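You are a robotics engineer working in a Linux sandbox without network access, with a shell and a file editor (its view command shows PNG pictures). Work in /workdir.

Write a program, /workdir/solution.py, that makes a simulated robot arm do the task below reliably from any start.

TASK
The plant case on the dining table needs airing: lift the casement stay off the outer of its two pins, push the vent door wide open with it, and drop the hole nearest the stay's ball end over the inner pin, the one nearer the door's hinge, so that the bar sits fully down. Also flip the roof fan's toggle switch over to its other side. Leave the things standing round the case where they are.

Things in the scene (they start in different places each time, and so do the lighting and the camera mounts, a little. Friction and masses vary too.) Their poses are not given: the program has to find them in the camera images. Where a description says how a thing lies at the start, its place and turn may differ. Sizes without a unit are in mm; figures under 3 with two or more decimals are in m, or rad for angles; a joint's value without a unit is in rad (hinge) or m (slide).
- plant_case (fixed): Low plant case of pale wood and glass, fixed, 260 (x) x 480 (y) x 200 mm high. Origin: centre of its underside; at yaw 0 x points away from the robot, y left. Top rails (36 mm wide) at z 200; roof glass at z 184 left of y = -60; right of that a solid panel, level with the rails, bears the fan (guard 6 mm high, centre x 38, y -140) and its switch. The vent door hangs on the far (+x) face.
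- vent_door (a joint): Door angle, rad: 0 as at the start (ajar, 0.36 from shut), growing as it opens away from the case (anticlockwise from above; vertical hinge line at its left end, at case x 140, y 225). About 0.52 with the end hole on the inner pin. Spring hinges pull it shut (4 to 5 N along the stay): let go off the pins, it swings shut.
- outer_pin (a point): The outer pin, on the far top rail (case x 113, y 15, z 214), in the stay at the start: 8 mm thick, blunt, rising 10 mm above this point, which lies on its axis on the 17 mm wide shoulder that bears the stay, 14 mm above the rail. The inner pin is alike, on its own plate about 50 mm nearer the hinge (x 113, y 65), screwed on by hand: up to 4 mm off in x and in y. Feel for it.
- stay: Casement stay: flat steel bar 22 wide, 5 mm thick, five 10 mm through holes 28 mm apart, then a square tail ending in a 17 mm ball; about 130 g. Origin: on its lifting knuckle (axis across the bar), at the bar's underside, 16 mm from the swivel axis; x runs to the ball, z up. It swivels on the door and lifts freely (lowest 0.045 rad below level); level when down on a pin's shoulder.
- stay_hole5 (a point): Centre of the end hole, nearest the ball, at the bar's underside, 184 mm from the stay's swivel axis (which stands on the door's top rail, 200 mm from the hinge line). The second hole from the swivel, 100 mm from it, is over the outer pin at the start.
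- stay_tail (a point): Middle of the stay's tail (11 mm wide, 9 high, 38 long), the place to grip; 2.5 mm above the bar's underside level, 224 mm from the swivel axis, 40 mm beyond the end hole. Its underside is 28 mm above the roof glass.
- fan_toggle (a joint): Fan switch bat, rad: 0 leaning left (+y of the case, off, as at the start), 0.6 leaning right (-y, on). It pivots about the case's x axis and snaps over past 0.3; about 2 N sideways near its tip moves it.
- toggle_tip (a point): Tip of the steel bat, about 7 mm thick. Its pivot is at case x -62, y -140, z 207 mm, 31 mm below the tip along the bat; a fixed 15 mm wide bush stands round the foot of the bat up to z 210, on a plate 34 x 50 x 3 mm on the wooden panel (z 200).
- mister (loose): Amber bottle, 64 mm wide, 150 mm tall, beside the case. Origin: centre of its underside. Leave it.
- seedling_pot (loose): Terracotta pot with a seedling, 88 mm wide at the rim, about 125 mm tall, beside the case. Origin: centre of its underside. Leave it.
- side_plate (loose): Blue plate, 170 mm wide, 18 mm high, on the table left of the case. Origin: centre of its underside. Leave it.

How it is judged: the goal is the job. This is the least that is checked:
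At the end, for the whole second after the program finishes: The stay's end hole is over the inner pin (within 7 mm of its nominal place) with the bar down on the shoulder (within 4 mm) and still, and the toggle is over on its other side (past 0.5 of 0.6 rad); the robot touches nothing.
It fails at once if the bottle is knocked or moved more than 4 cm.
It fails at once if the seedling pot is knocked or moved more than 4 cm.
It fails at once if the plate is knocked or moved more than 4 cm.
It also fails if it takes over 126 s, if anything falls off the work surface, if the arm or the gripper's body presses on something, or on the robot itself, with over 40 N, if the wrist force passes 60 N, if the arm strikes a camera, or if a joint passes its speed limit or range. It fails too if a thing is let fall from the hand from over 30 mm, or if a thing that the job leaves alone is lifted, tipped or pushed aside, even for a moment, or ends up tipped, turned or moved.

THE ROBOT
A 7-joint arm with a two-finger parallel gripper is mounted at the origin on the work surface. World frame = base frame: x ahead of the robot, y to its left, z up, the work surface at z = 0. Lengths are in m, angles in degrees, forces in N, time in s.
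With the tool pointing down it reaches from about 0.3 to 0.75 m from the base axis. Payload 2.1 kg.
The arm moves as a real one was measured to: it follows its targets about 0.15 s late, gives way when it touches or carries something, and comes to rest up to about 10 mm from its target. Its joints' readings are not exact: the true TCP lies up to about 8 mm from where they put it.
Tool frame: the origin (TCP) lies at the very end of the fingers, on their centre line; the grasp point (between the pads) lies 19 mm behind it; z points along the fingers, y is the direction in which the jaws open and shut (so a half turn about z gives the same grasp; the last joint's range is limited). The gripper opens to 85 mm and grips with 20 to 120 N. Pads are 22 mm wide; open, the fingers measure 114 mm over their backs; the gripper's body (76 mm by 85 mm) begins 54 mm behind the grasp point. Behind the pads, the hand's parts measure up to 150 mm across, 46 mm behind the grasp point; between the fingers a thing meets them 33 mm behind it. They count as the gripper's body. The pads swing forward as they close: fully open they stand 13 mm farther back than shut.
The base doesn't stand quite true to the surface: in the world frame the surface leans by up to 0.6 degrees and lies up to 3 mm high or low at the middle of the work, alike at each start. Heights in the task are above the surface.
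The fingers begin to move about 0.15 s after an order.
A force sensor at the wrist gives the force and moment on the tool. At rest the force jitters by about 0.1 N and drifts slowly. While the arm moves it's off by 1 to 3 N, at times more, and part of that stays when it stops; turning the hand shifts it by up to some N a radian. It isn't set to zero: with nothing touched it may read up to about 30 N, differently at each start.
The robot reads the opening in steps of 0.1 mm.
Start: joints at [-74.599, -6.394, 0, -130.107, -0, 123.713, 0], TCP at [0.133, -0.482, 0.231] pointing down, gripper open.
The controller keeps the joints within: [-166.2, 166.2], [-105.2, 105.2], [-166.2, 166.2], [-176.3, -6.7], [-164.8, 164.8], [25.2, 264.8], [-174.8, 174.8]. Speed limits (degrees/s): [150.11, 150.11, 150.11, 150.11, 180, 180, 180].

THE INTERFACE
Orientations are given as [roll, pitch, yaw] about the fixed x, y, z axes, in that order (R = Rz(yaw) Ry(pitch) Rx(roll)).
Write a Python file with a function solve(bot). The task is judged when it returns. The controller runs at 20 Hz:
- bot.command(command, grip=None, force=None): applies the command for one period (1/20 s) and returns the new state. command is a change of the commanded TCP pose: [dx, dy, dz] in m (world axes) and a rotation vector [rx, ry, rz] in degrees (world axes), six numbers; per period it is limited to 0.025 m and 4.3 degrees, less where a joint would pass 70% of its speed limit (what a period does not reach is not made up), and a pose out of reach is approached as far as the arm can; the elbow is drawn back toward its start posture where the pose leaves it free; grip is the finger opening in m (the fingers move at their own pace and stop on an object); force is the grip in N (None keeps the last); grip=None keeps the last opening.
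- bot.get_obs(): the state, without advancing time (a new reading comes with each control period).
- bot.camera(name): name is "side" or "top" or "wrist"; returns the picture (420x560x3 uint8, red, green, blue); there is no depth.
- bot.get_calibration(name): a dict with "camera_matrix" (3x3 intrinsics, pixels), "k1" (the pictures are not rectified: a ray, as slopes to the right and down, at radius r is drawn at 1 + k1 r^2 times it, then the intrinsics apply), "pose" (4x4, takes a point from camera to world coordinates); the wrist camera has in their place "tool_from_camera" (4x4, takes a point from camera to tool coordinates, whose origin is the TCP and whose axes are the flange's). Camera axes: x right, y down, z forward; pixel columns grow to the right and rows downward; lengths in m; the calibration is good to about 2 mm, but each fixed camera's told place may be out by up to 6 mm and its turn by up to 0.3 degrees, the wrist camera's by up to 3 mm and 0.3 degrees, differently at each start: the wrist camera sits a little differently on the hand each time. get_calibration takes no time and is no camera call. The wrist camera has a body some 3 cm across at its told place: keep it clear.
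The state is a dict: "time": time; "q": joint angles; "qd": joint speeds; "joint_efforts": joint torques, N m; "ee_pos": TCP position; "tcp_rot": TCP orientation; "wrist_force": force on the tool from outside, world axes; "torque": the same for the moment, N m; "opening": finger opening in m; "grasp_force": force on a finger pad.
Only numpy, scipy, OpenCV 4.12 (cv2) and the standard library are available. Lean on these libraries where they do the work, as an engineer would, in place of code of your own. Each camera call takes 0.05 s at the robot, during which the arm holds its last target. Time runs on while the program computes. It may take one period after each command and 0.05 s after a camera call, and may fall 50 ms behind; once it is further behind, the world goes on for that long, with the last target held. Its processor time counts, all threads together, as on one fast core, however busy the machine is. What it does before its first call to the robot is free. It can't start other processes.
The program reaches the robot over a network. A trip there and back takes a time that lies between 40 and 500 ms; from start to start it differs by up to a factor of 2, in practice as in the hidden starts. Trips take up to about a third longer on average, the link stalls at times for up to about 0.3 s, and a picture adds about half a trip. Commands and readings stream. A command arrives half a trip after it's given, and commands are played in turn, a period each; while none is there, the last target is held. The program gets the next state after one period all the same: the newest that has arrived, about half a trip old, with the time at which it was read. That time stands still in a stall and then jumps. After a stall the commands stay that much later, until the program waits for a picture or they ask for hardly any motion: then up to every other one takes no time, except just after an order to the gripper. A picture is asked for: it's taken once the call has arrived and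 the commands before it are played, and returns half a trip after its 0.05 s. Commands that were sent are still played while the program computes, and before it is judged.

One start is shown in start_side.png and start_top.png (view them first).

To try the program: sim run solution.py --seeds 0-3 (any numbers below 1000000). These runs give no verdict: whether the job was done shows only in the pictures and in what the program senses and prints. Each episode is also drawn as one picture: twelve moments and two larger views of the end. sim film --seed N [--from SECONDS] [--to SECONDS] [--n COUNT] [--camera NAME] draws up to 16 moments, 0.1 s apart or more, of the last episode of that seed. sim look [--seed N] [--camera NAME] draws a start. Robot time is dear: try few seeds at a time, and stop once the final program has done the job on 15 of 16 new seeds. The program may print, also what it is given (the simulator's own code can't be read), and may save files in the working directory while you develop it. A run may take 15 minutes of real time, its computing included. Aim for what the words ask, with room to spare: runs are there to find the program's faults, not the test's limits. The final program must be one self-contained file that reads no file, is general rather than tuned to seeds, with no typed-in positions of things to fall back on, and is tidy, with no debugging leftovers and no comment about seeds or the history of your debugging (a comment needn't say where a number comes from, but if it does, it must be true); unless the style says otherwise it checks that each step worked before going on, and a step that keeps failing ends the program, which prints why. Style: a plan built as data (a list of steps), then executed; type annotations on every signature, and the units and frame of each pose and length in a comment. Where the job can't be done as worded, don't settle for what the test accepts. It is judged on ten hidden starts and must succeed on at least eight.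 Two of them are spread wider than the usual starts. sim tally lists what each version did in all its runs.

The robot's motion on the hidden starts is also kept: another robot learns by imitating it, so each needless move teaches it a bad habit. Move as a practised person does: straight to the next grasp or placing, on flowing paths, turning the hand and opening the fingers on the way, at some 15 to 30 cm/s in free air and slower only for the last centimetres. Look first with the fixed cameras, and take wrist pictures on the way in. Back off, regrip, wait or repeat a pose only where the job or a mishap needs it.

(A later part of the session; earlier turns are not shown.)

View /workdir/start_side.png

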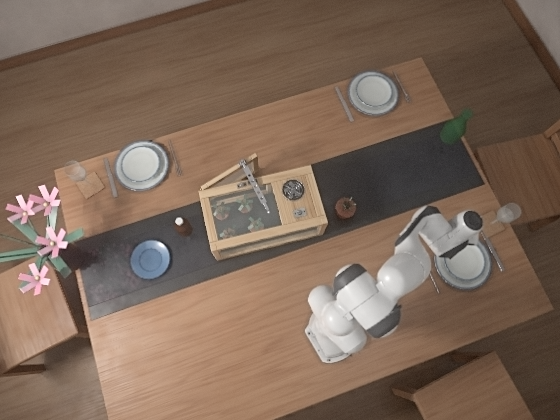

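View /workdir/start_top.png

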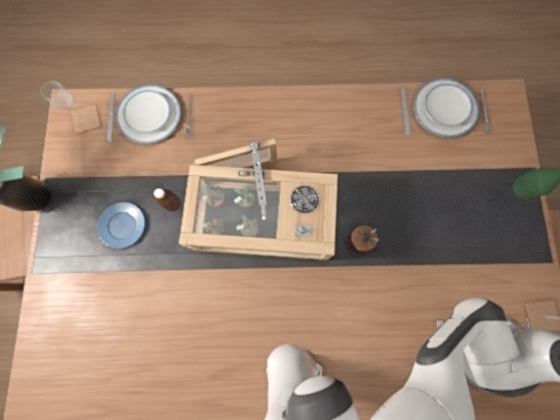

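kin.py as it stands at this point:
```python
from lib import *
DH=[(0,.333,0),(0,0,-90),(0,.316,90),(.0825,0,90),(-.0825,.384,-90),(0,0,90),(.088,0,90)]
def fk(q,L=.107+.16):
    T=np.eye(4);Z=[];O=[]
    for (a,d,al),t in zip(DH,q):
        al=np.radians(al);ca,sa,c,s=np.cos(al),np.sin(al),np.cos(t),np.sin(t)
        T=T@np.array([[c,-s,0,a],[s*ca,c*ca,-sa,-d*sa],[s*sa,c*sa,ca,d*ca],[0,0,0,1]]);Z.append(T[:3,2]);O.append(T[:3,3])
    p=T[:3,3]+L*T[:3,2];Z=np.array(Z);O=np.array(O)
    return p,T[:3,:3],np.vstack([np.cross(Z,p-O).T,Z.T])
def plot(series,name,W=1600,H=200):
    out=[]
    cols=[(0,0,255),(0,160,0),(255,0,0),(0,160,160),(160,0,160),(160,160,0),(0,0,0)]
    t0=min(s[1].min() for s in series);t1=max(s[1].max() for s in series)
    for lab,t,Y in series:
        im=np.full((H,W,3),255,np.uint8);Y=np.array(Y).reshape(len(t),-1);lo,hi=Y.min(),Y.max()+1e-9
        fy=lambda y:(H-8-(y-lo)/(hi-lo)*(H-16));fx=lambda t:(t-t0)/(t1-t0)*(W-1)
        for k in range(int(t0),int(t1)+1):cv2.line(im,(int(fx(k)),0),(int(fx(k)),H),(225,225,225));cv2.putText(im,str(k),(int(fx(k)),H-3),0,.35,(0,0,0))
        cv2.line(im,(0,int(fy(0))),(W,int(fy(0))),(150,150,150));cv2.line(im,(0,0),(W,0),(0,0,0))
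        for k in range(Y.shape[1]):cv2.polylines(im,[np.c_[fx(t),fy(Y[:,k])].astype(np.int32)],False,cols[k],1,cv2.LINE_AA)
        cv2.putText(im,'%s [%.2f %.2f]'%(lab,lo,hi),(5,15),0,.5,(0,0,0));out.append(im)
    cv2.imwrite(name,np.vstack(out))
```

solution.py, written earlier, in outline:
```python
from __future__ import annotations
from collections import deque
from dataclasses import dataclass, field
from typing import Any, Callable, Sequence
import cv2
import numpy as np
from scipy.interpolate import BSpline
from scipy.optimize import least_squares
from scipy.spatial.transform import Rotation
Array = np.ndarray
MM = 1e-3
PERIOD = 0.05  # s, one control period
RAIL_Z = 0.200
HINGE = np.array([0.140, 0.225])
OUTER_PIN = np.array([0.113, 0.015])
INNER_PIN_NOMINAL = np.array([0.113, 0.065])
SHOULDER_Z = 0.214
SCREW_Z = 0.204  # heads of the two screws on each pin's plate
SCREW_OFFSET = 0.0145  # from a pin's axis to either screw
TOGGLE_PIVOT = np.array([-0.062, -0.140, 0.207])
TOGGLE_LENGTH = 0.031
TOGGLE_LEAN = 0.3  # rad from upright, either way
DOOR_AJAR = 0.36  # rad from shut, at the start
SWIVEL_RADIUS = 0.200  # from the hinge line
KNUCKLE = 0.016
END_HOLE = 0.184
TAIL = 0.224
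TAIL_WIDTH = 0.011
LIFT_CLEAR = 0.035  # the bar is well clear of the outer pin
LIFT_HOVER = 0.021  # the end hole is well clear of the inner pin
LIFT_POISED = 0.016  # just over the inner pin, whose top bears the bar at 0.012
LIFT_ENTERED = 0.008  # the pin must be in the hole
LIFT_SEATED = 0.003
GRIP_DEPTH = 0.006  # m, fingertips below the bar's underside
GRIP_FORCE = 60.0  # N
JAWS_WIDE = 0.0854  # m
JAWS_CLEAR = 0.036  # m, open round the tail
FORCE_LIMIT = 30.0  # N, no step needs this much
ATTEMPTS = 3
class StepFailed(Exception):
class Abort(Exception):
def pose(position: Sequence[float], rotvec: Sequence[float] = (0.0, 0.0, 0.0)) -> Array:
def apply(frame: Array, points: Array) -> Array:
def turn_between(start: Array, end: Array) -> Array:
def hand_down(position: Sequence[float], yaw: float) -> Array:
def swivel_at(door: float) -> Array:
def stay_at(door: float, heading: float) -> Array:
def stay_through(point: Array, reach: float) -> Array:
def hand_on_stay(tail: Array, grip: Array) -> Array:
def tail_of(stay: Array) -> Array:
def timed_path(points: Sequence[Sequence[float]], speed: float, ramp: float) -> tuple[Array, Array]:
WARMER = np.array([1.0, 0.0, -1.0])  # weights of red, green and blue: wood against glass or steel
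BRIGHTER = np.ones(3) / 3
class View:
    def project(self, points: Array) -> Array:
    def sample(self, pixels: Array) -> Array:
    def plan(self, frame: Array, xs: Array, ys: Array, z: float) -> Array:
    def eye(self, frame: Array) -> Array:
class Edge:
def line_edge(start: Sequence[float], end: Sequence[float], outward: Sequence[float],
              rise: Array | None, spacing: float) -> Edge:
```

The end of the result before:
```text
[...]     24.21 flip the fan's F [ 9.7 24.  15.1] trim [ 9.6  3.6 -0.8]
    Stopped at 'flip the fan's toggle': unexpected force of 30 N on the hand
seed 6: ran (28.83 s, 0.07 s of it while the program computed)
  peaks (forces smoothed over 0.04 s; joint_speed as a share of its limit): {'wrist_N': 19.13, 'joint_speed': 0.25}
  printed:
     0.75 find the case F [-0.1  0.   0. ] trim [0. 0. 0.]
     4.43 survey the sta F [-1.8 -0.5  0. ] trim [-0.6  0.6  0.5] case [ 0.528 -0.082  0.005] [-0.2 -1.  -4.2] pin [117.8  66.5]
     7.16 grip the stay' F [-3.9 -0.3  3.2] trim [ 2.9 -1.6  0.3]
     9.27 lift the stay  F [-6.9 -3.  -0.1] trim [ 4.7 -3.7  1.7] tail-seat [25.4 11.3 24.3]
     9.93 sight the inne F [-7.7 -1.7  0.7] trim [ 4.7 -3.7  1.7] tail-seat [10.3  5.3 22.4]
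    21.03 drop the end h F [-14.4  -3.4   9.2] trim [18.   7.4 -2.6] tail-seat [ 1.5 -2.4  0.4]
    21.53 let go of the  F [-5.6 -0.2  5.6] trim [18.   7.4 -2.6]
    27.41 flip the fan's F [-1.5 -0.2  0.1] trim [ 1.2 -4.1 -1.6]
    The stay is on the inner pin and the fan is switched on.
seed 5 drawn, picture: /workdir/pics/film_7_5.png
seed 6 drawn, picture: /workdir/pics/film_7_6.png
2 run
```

```bash
cd /workdir; cat > pl.py <<'E'
import sys,glob,pickle
from kin import *
fs=sorted(glob.glob('d/r_*.pkl'))
for a in sys.argv[1:]:
    log,pics,marks=pickle.load(open(fs[int(a)],'rb'));k0=marks[1][1]
    L=log[k0:];t=np.array([l[0]['time'] for l in L]);C=marks[1][2]['case'];Ci=np.linalg.inv(C)
    E=np.array([l[0]['ee_pos'] for l in L])@Ci[:3,:3].T+Ci[:3,3];W=np.array([l[1][:3,3] for l in L])@Ci[:3,:3].T+Ci[:3,3];Tm=np.array([l[2] for l in L])@Ci[:3,:3].T
    Fo=(np.array([l[0]['wrist_force'] for l in L])-log[k0][0]['wrist_force'])@Ci[:3,:3].T
    Re=np.degrees([(Rot.from_euler('xyz',l[0]['tcp_rot'],degrees=True)*Rot.from_matrix(l[1][:3,:3]).inv()).as_rotvec() for l in L])
    plot([('xyz'[i],t,np.c_[W[:,i],E[:,i]]*1e3) for i in range(3)]+[('err',t,((E-W)*1e3).clip(-8,8)),('trim',t,Tm*1e3),('F',t,Fo),('rot',t,Re.clip(-3,3)),('open',t,[[l[0]['opening']*1e3,l[0]['grasp_force']] for l in L])],'pics/p%s.png'%a,H=170)
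    cv2.imwrite('pics/w%s.png'%a,np.hstack([cv2.resize(p[1],None,fx=1.4,fy=1.4) for p in pics if p[0]=='wrist'])[:,:,::-1])
E
python3 pl.py 0 1
```

View /workdir/pics/p0.png

View /workdir/pics/p1.png

View /workdir/pics/w0.png

View /workdir/pics/w1.png

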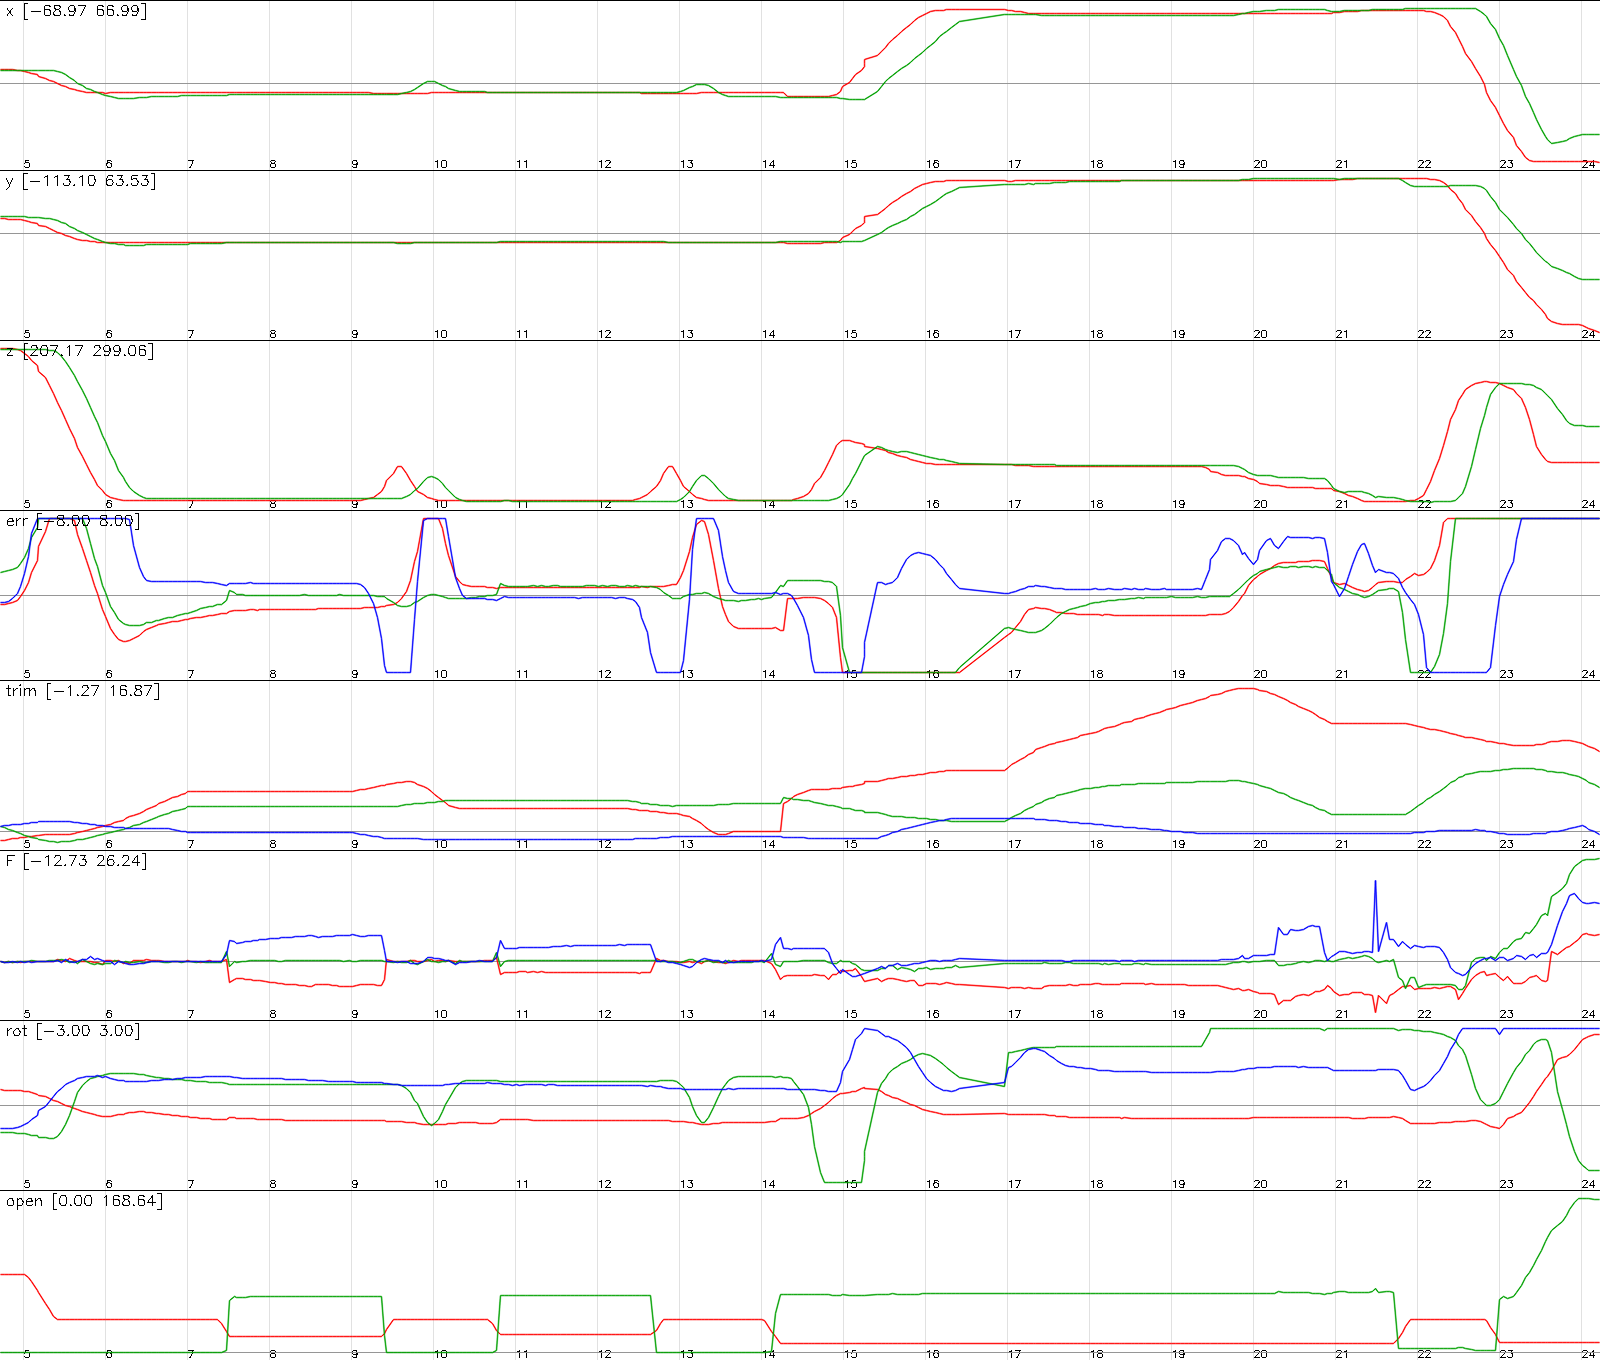

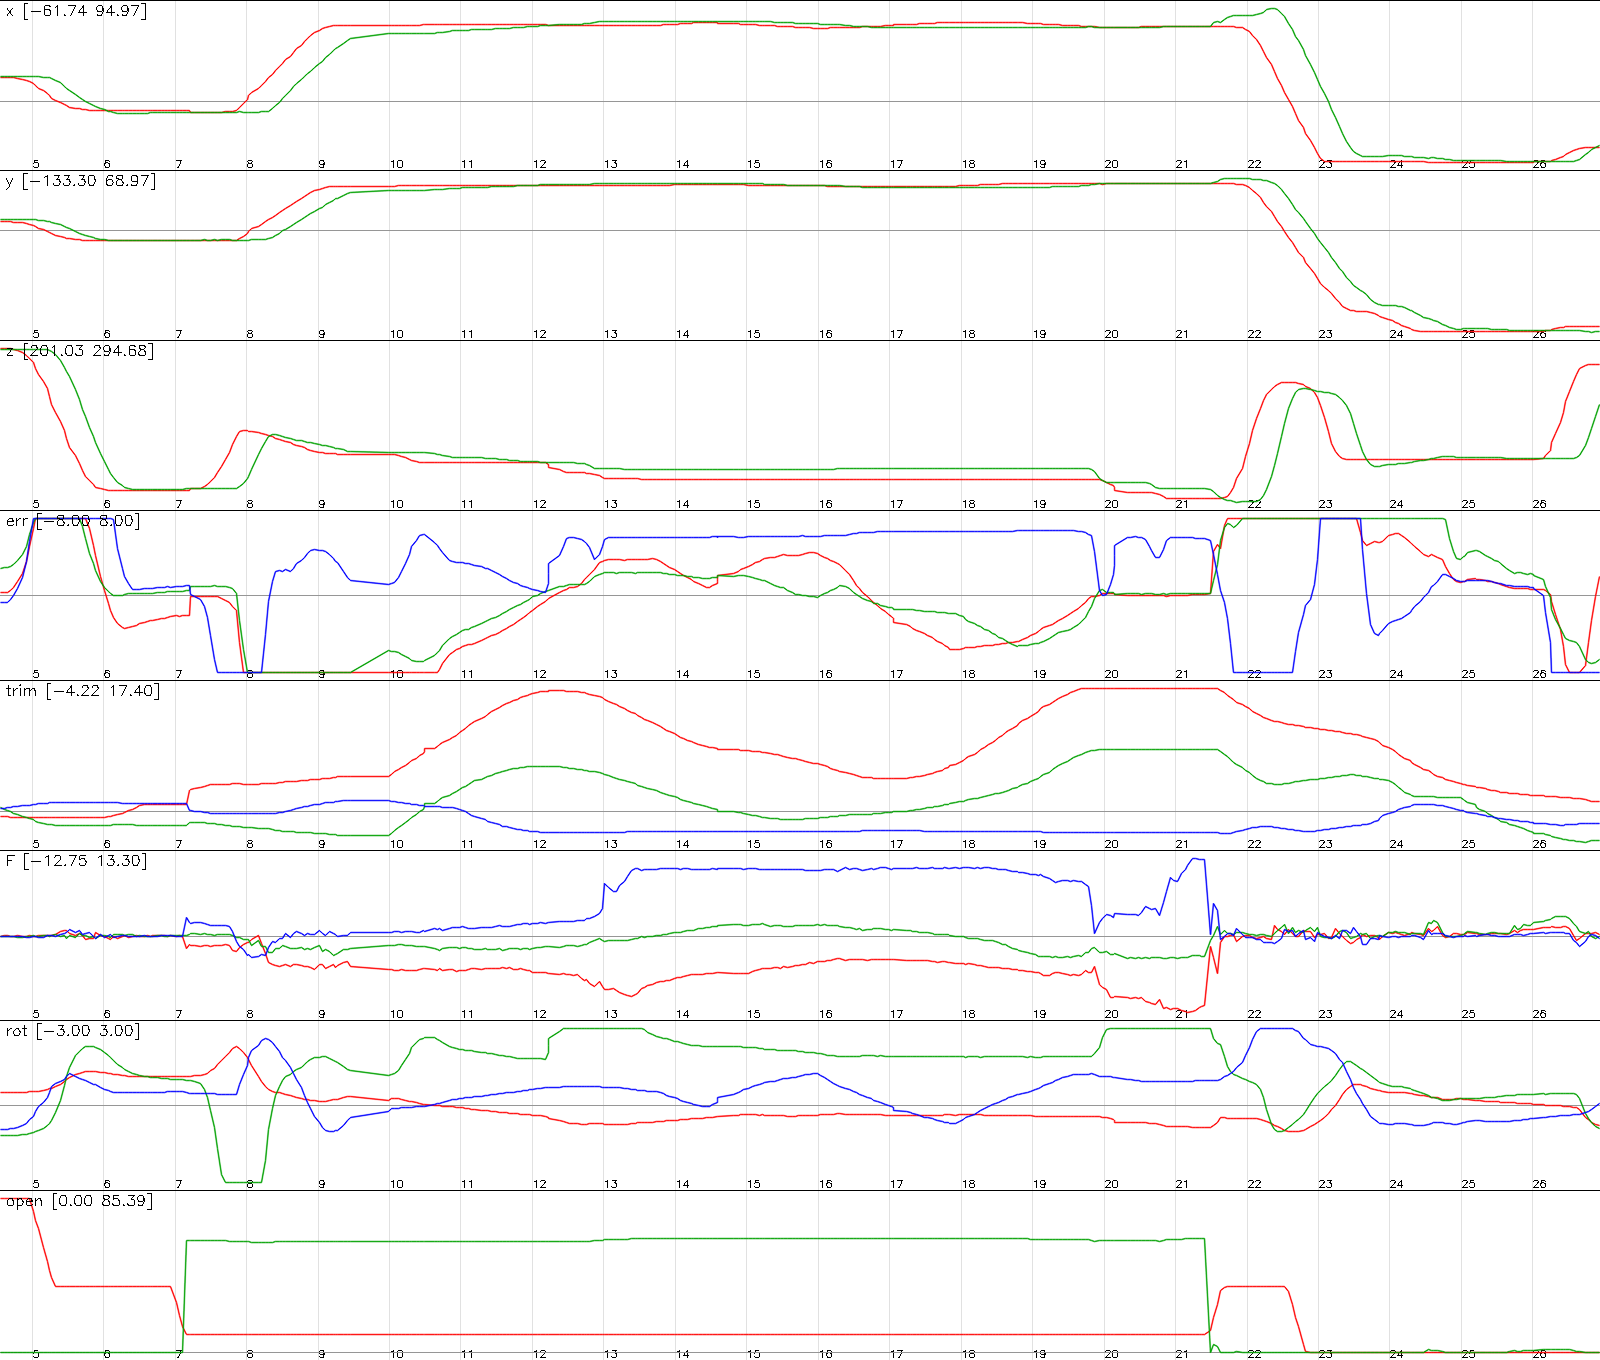

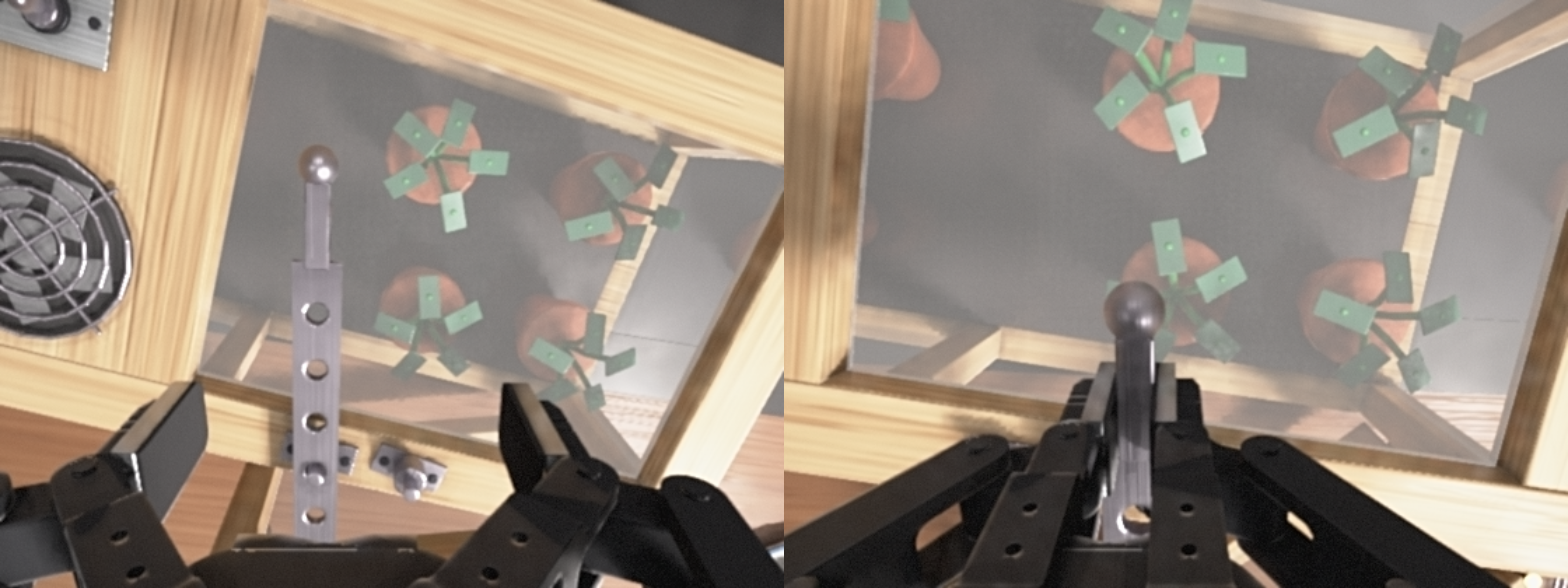

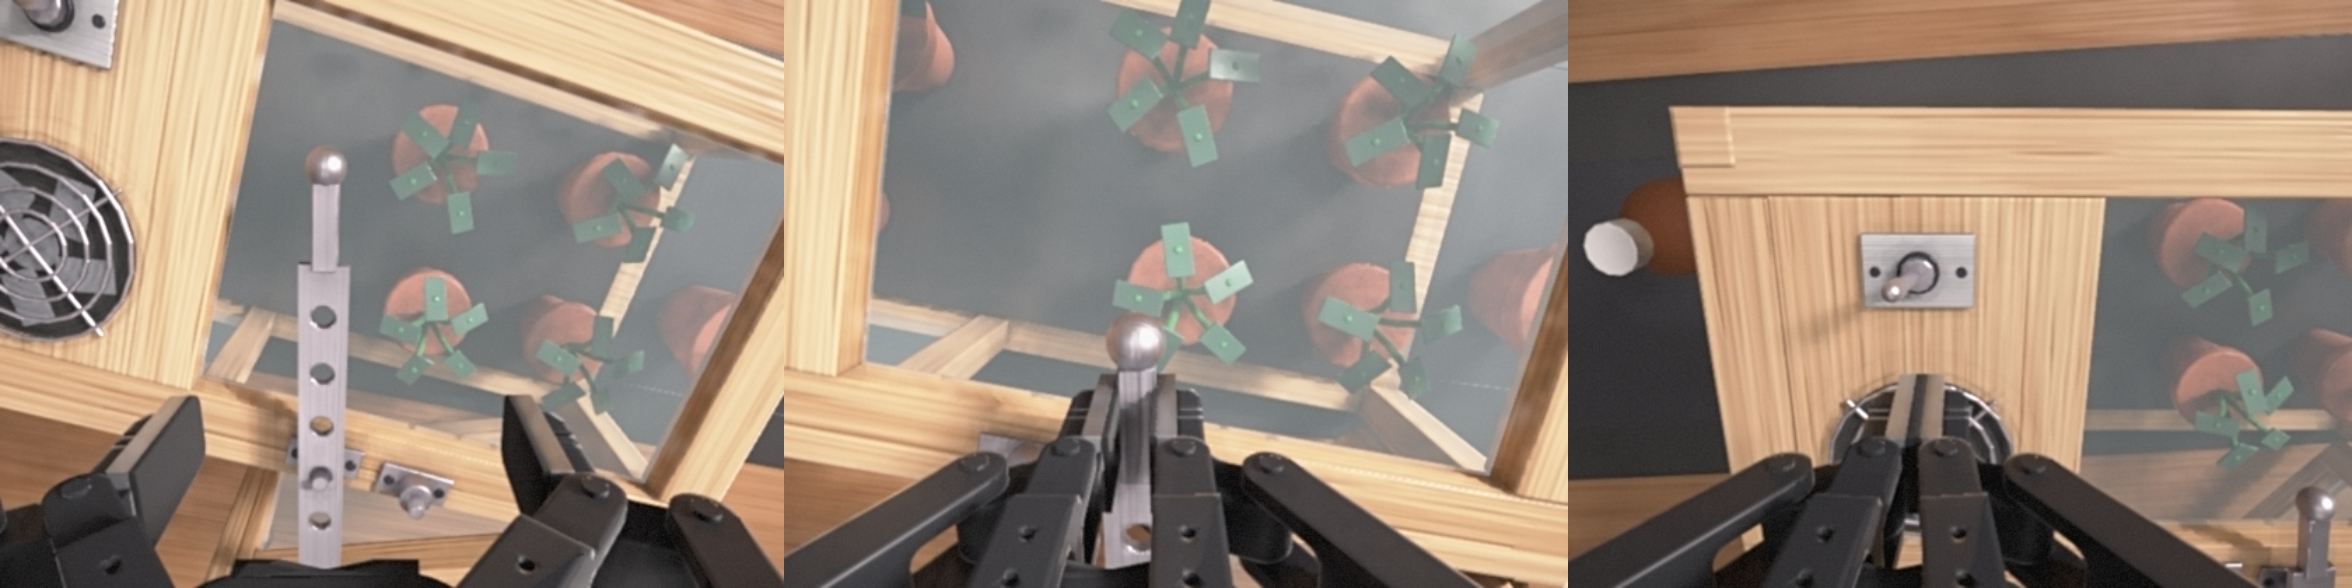

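```bash
cd /workdir; sim film --seed 5 --from 19.5 --to 24 --n 12 --camera wrist; cat > ov.py <<'E'
import sys,glob,pickle
from solution import *
np.set_printoptions(precision=2,suppress=True,linewidth=200)
fs=sorted(glob.glob('d/r_*.pkl'));V=[]
def tool(o):return pose(o['ee_pos'],Rotation.from_euler('xyz',o['tcp_rot'],degrees=True).as_rotvec())
def draw(im,view,items,z=2):
    v=cv2.resize(im,None,fx=z,fy=z,interpolation=cv2.INTER_CUBIC)
    for m,f in items:
        for e in m(view.eye(f)):
            for a in view.project(apply(f,e.points)):cv2.circle(v,tuple(np.round((a+.5)*z-.5).astype(int)),1,(255,0,0),-1)
    return v
if __name__=='__main__':
  for a in sys.argv[1:]:
    log,pics,marks=pickle.load(open(fs[int(a)],'rb'));W=[p for p in pics if p[0]=='wrist'];r=[]
    for k,mi in((0,1),(1,4)):
        n,im,c,o,i=W[k];m=marks[mi][2];v=View(im,c['camera_matrix'],c['k1'],tool(o)@m['mount'])
        print((m['mount']-c['tool_from_camera'])[:3,3]*1e3,m['case'][:3,3]*1e3,np.degrees(Rotation.from_matrix(m['case'][:3,:3]).as_euler('xyz')),m['stay'][:3,3]*1e3,o['qd'],(log[i+1][0]['ee_pos']-o['ee_pos'])*1e3)
        st=m['case']@m['stay'] if k==0 else tool(o)@np.linalg.inv(m['grip'])
        r.append(draw(im,v,[(case_edges,m['case']),(stay_edges,st)]+[(pad_edges,tool(o))]*(k==0)))
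    V.append(np.hstack(r))
  cv2.imwrite('pics/a.png',np.vstack(V)[:,:,::-1])
E
python3 ov.py 0 1
```

View /workdir/pics/a.png

View /workdir/pics/film_7_6.png

```text
picture: /workdir/pics/part_0_5.png
[ 1.84  0.86 -0.86] [563.68 -12.59   1.07] [ 0.71  1.14 -6.69] [210.73  37.92 214.  ] [ 4.48 -0.03 -4.4   0.18 -0.02 -0.21 -0.34] [-0.08  0.53 -0.08]
[ 1.84  0.86 -0.86] [560.42 -10.06   5.22] [ 0.72  1.   -8.06] [210.73  37.92 214.  ] [-0.   -0.03  0.08  0.05 -0.09 -0.07  0.02] [-0.02  0.01 -0.05]
[-0.45  1.1   2.74] [527.65 -81.79   5.  ] [-0.24 -0.95 -4.18] [209.14  37.33 214.  ] [ 3.67 -0.04 -3.23  0.01 -0.16 -0.24 -0.1 ] [-0.03  0.52 -0.01]
[-0.45  1.1   2.74] [528.78 -80.52   4.71] [-0.3  -1.04 -4.36] [209.14  37.33 214.  ] [ 1.01  0.04 -0.98 -0.01 -0.06  0.05  0.03] [ 0.01 -0.03  0.01]
```

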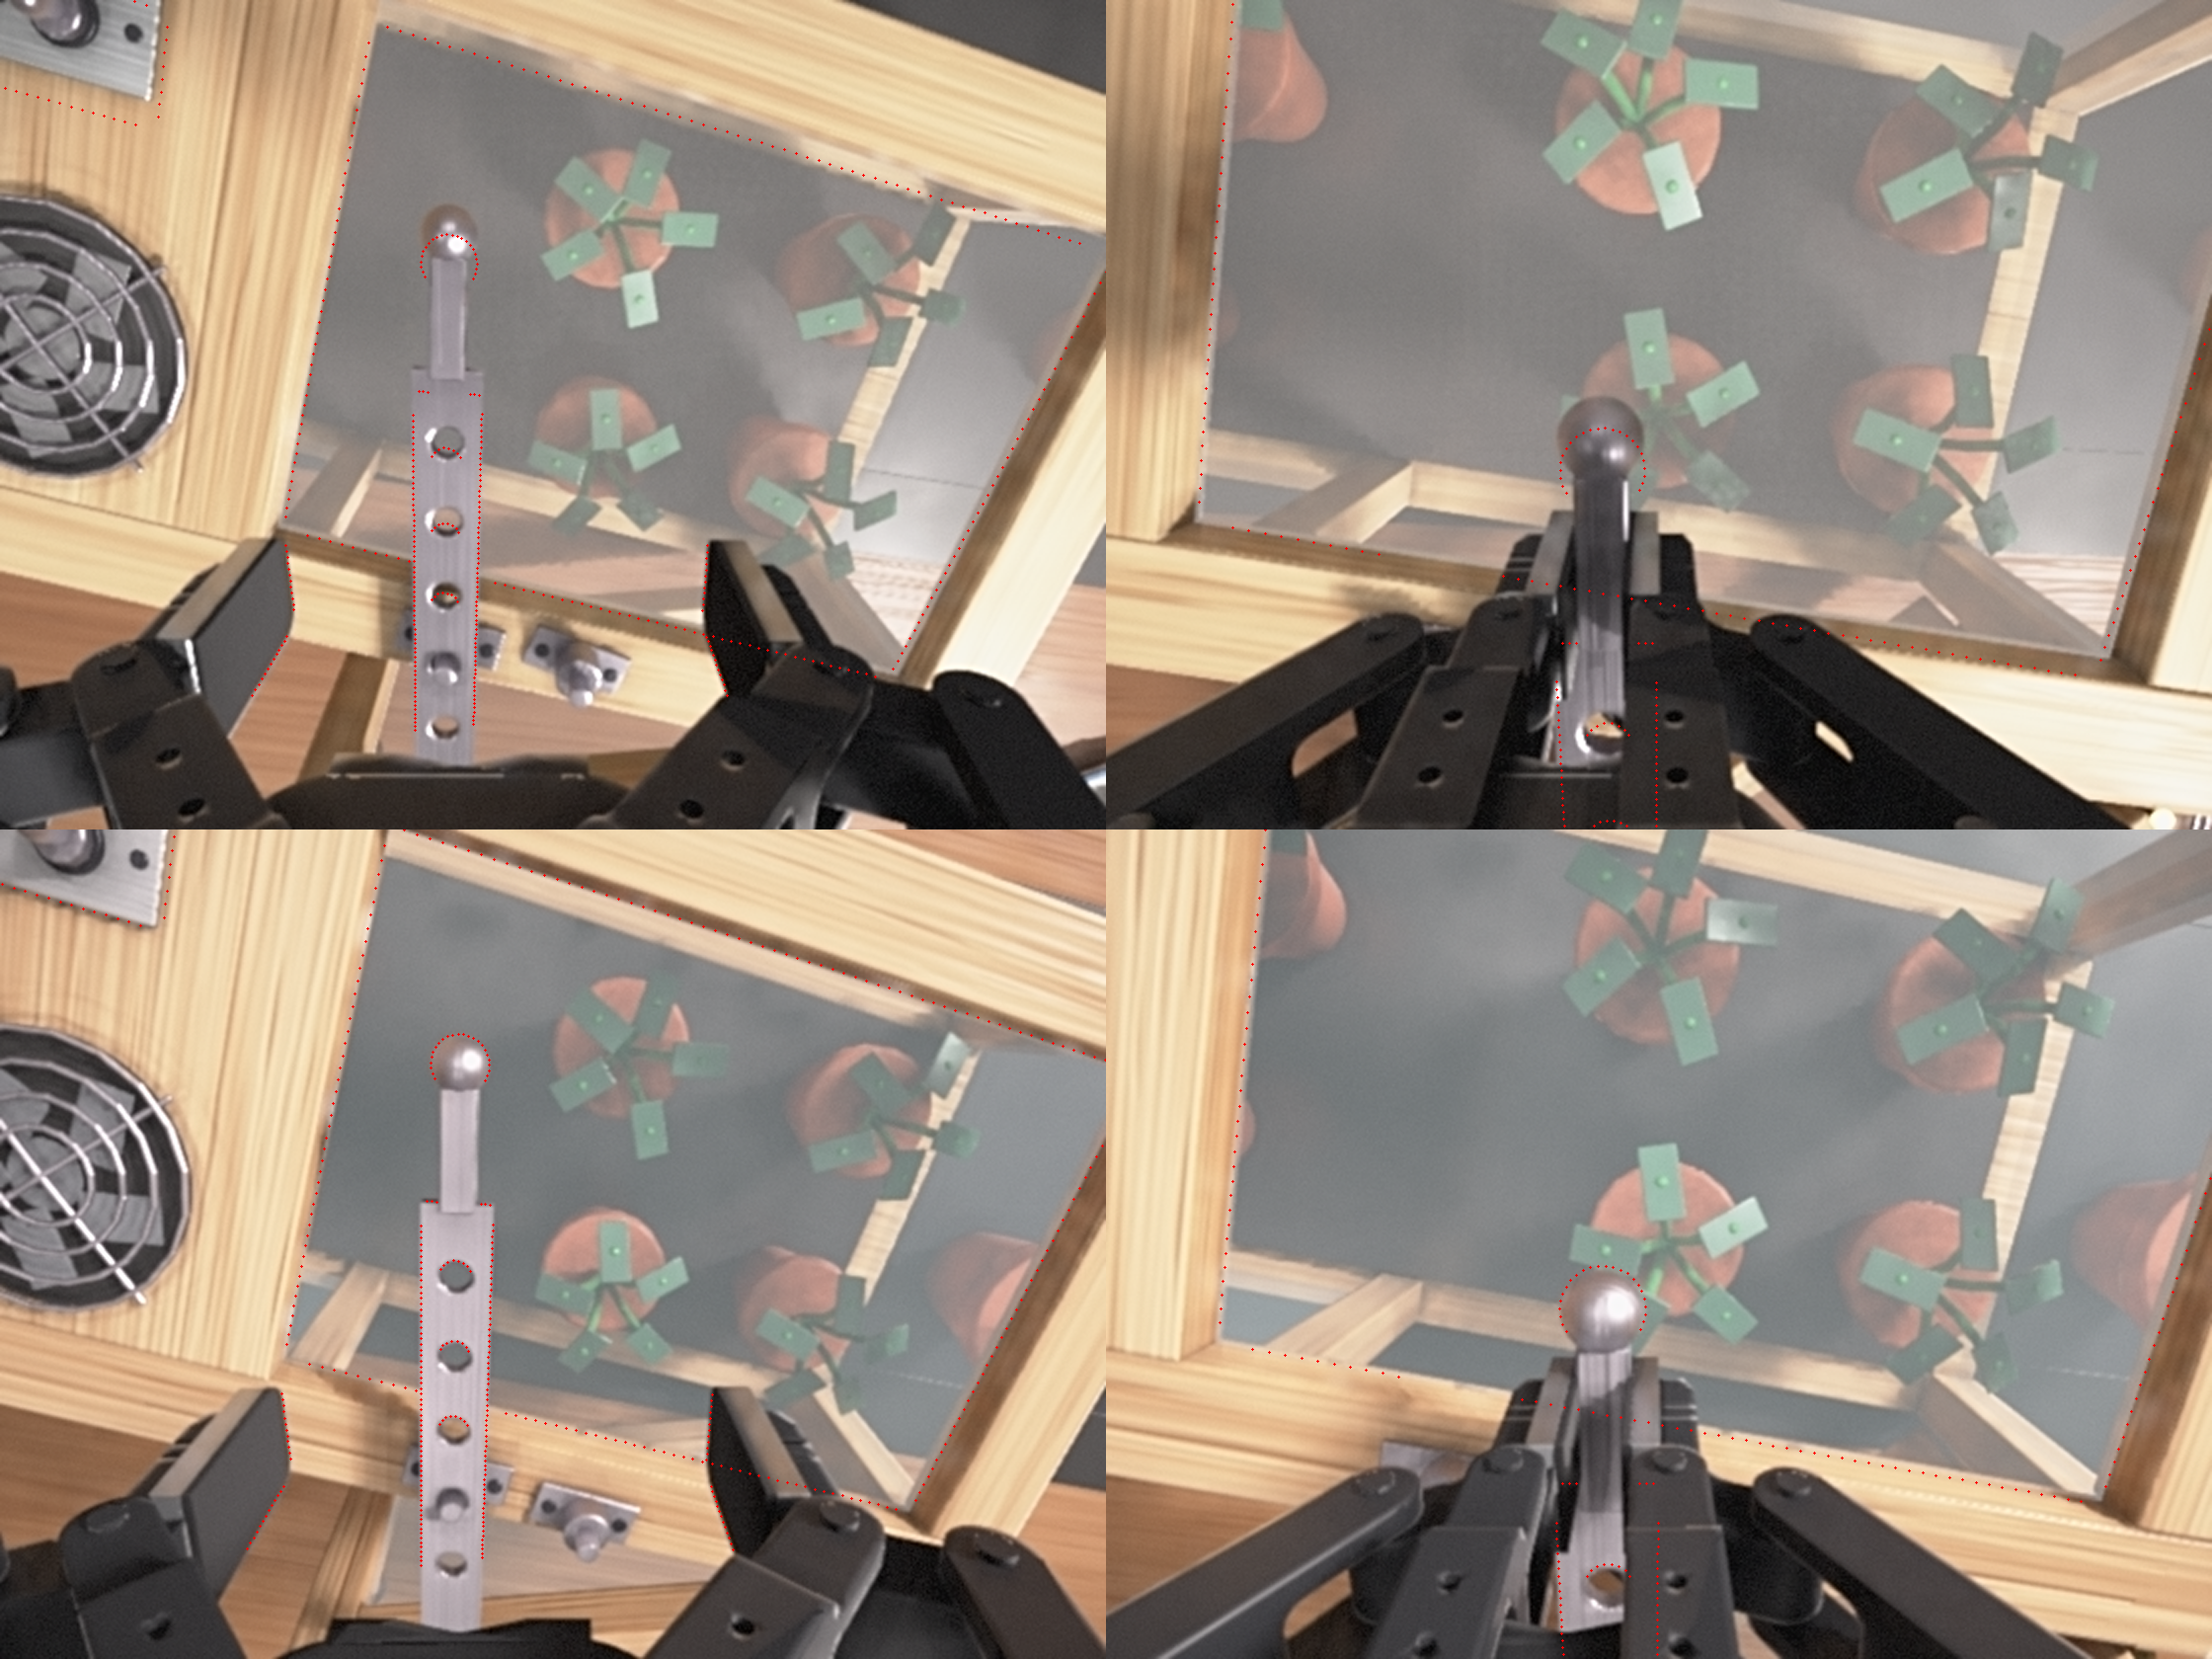

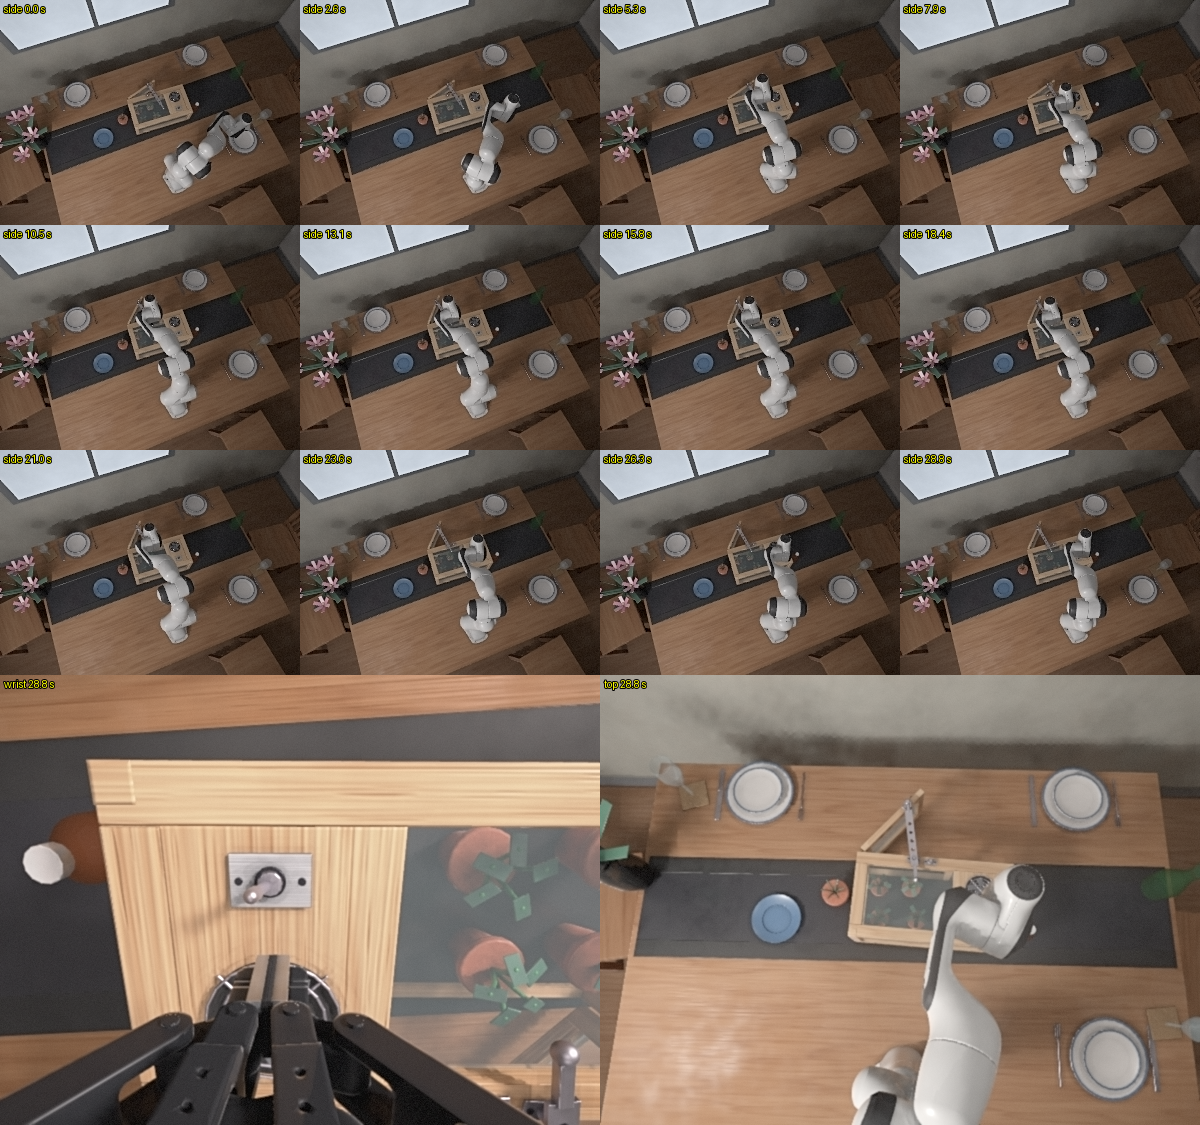

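View /workdir/pics/part_0_5.png

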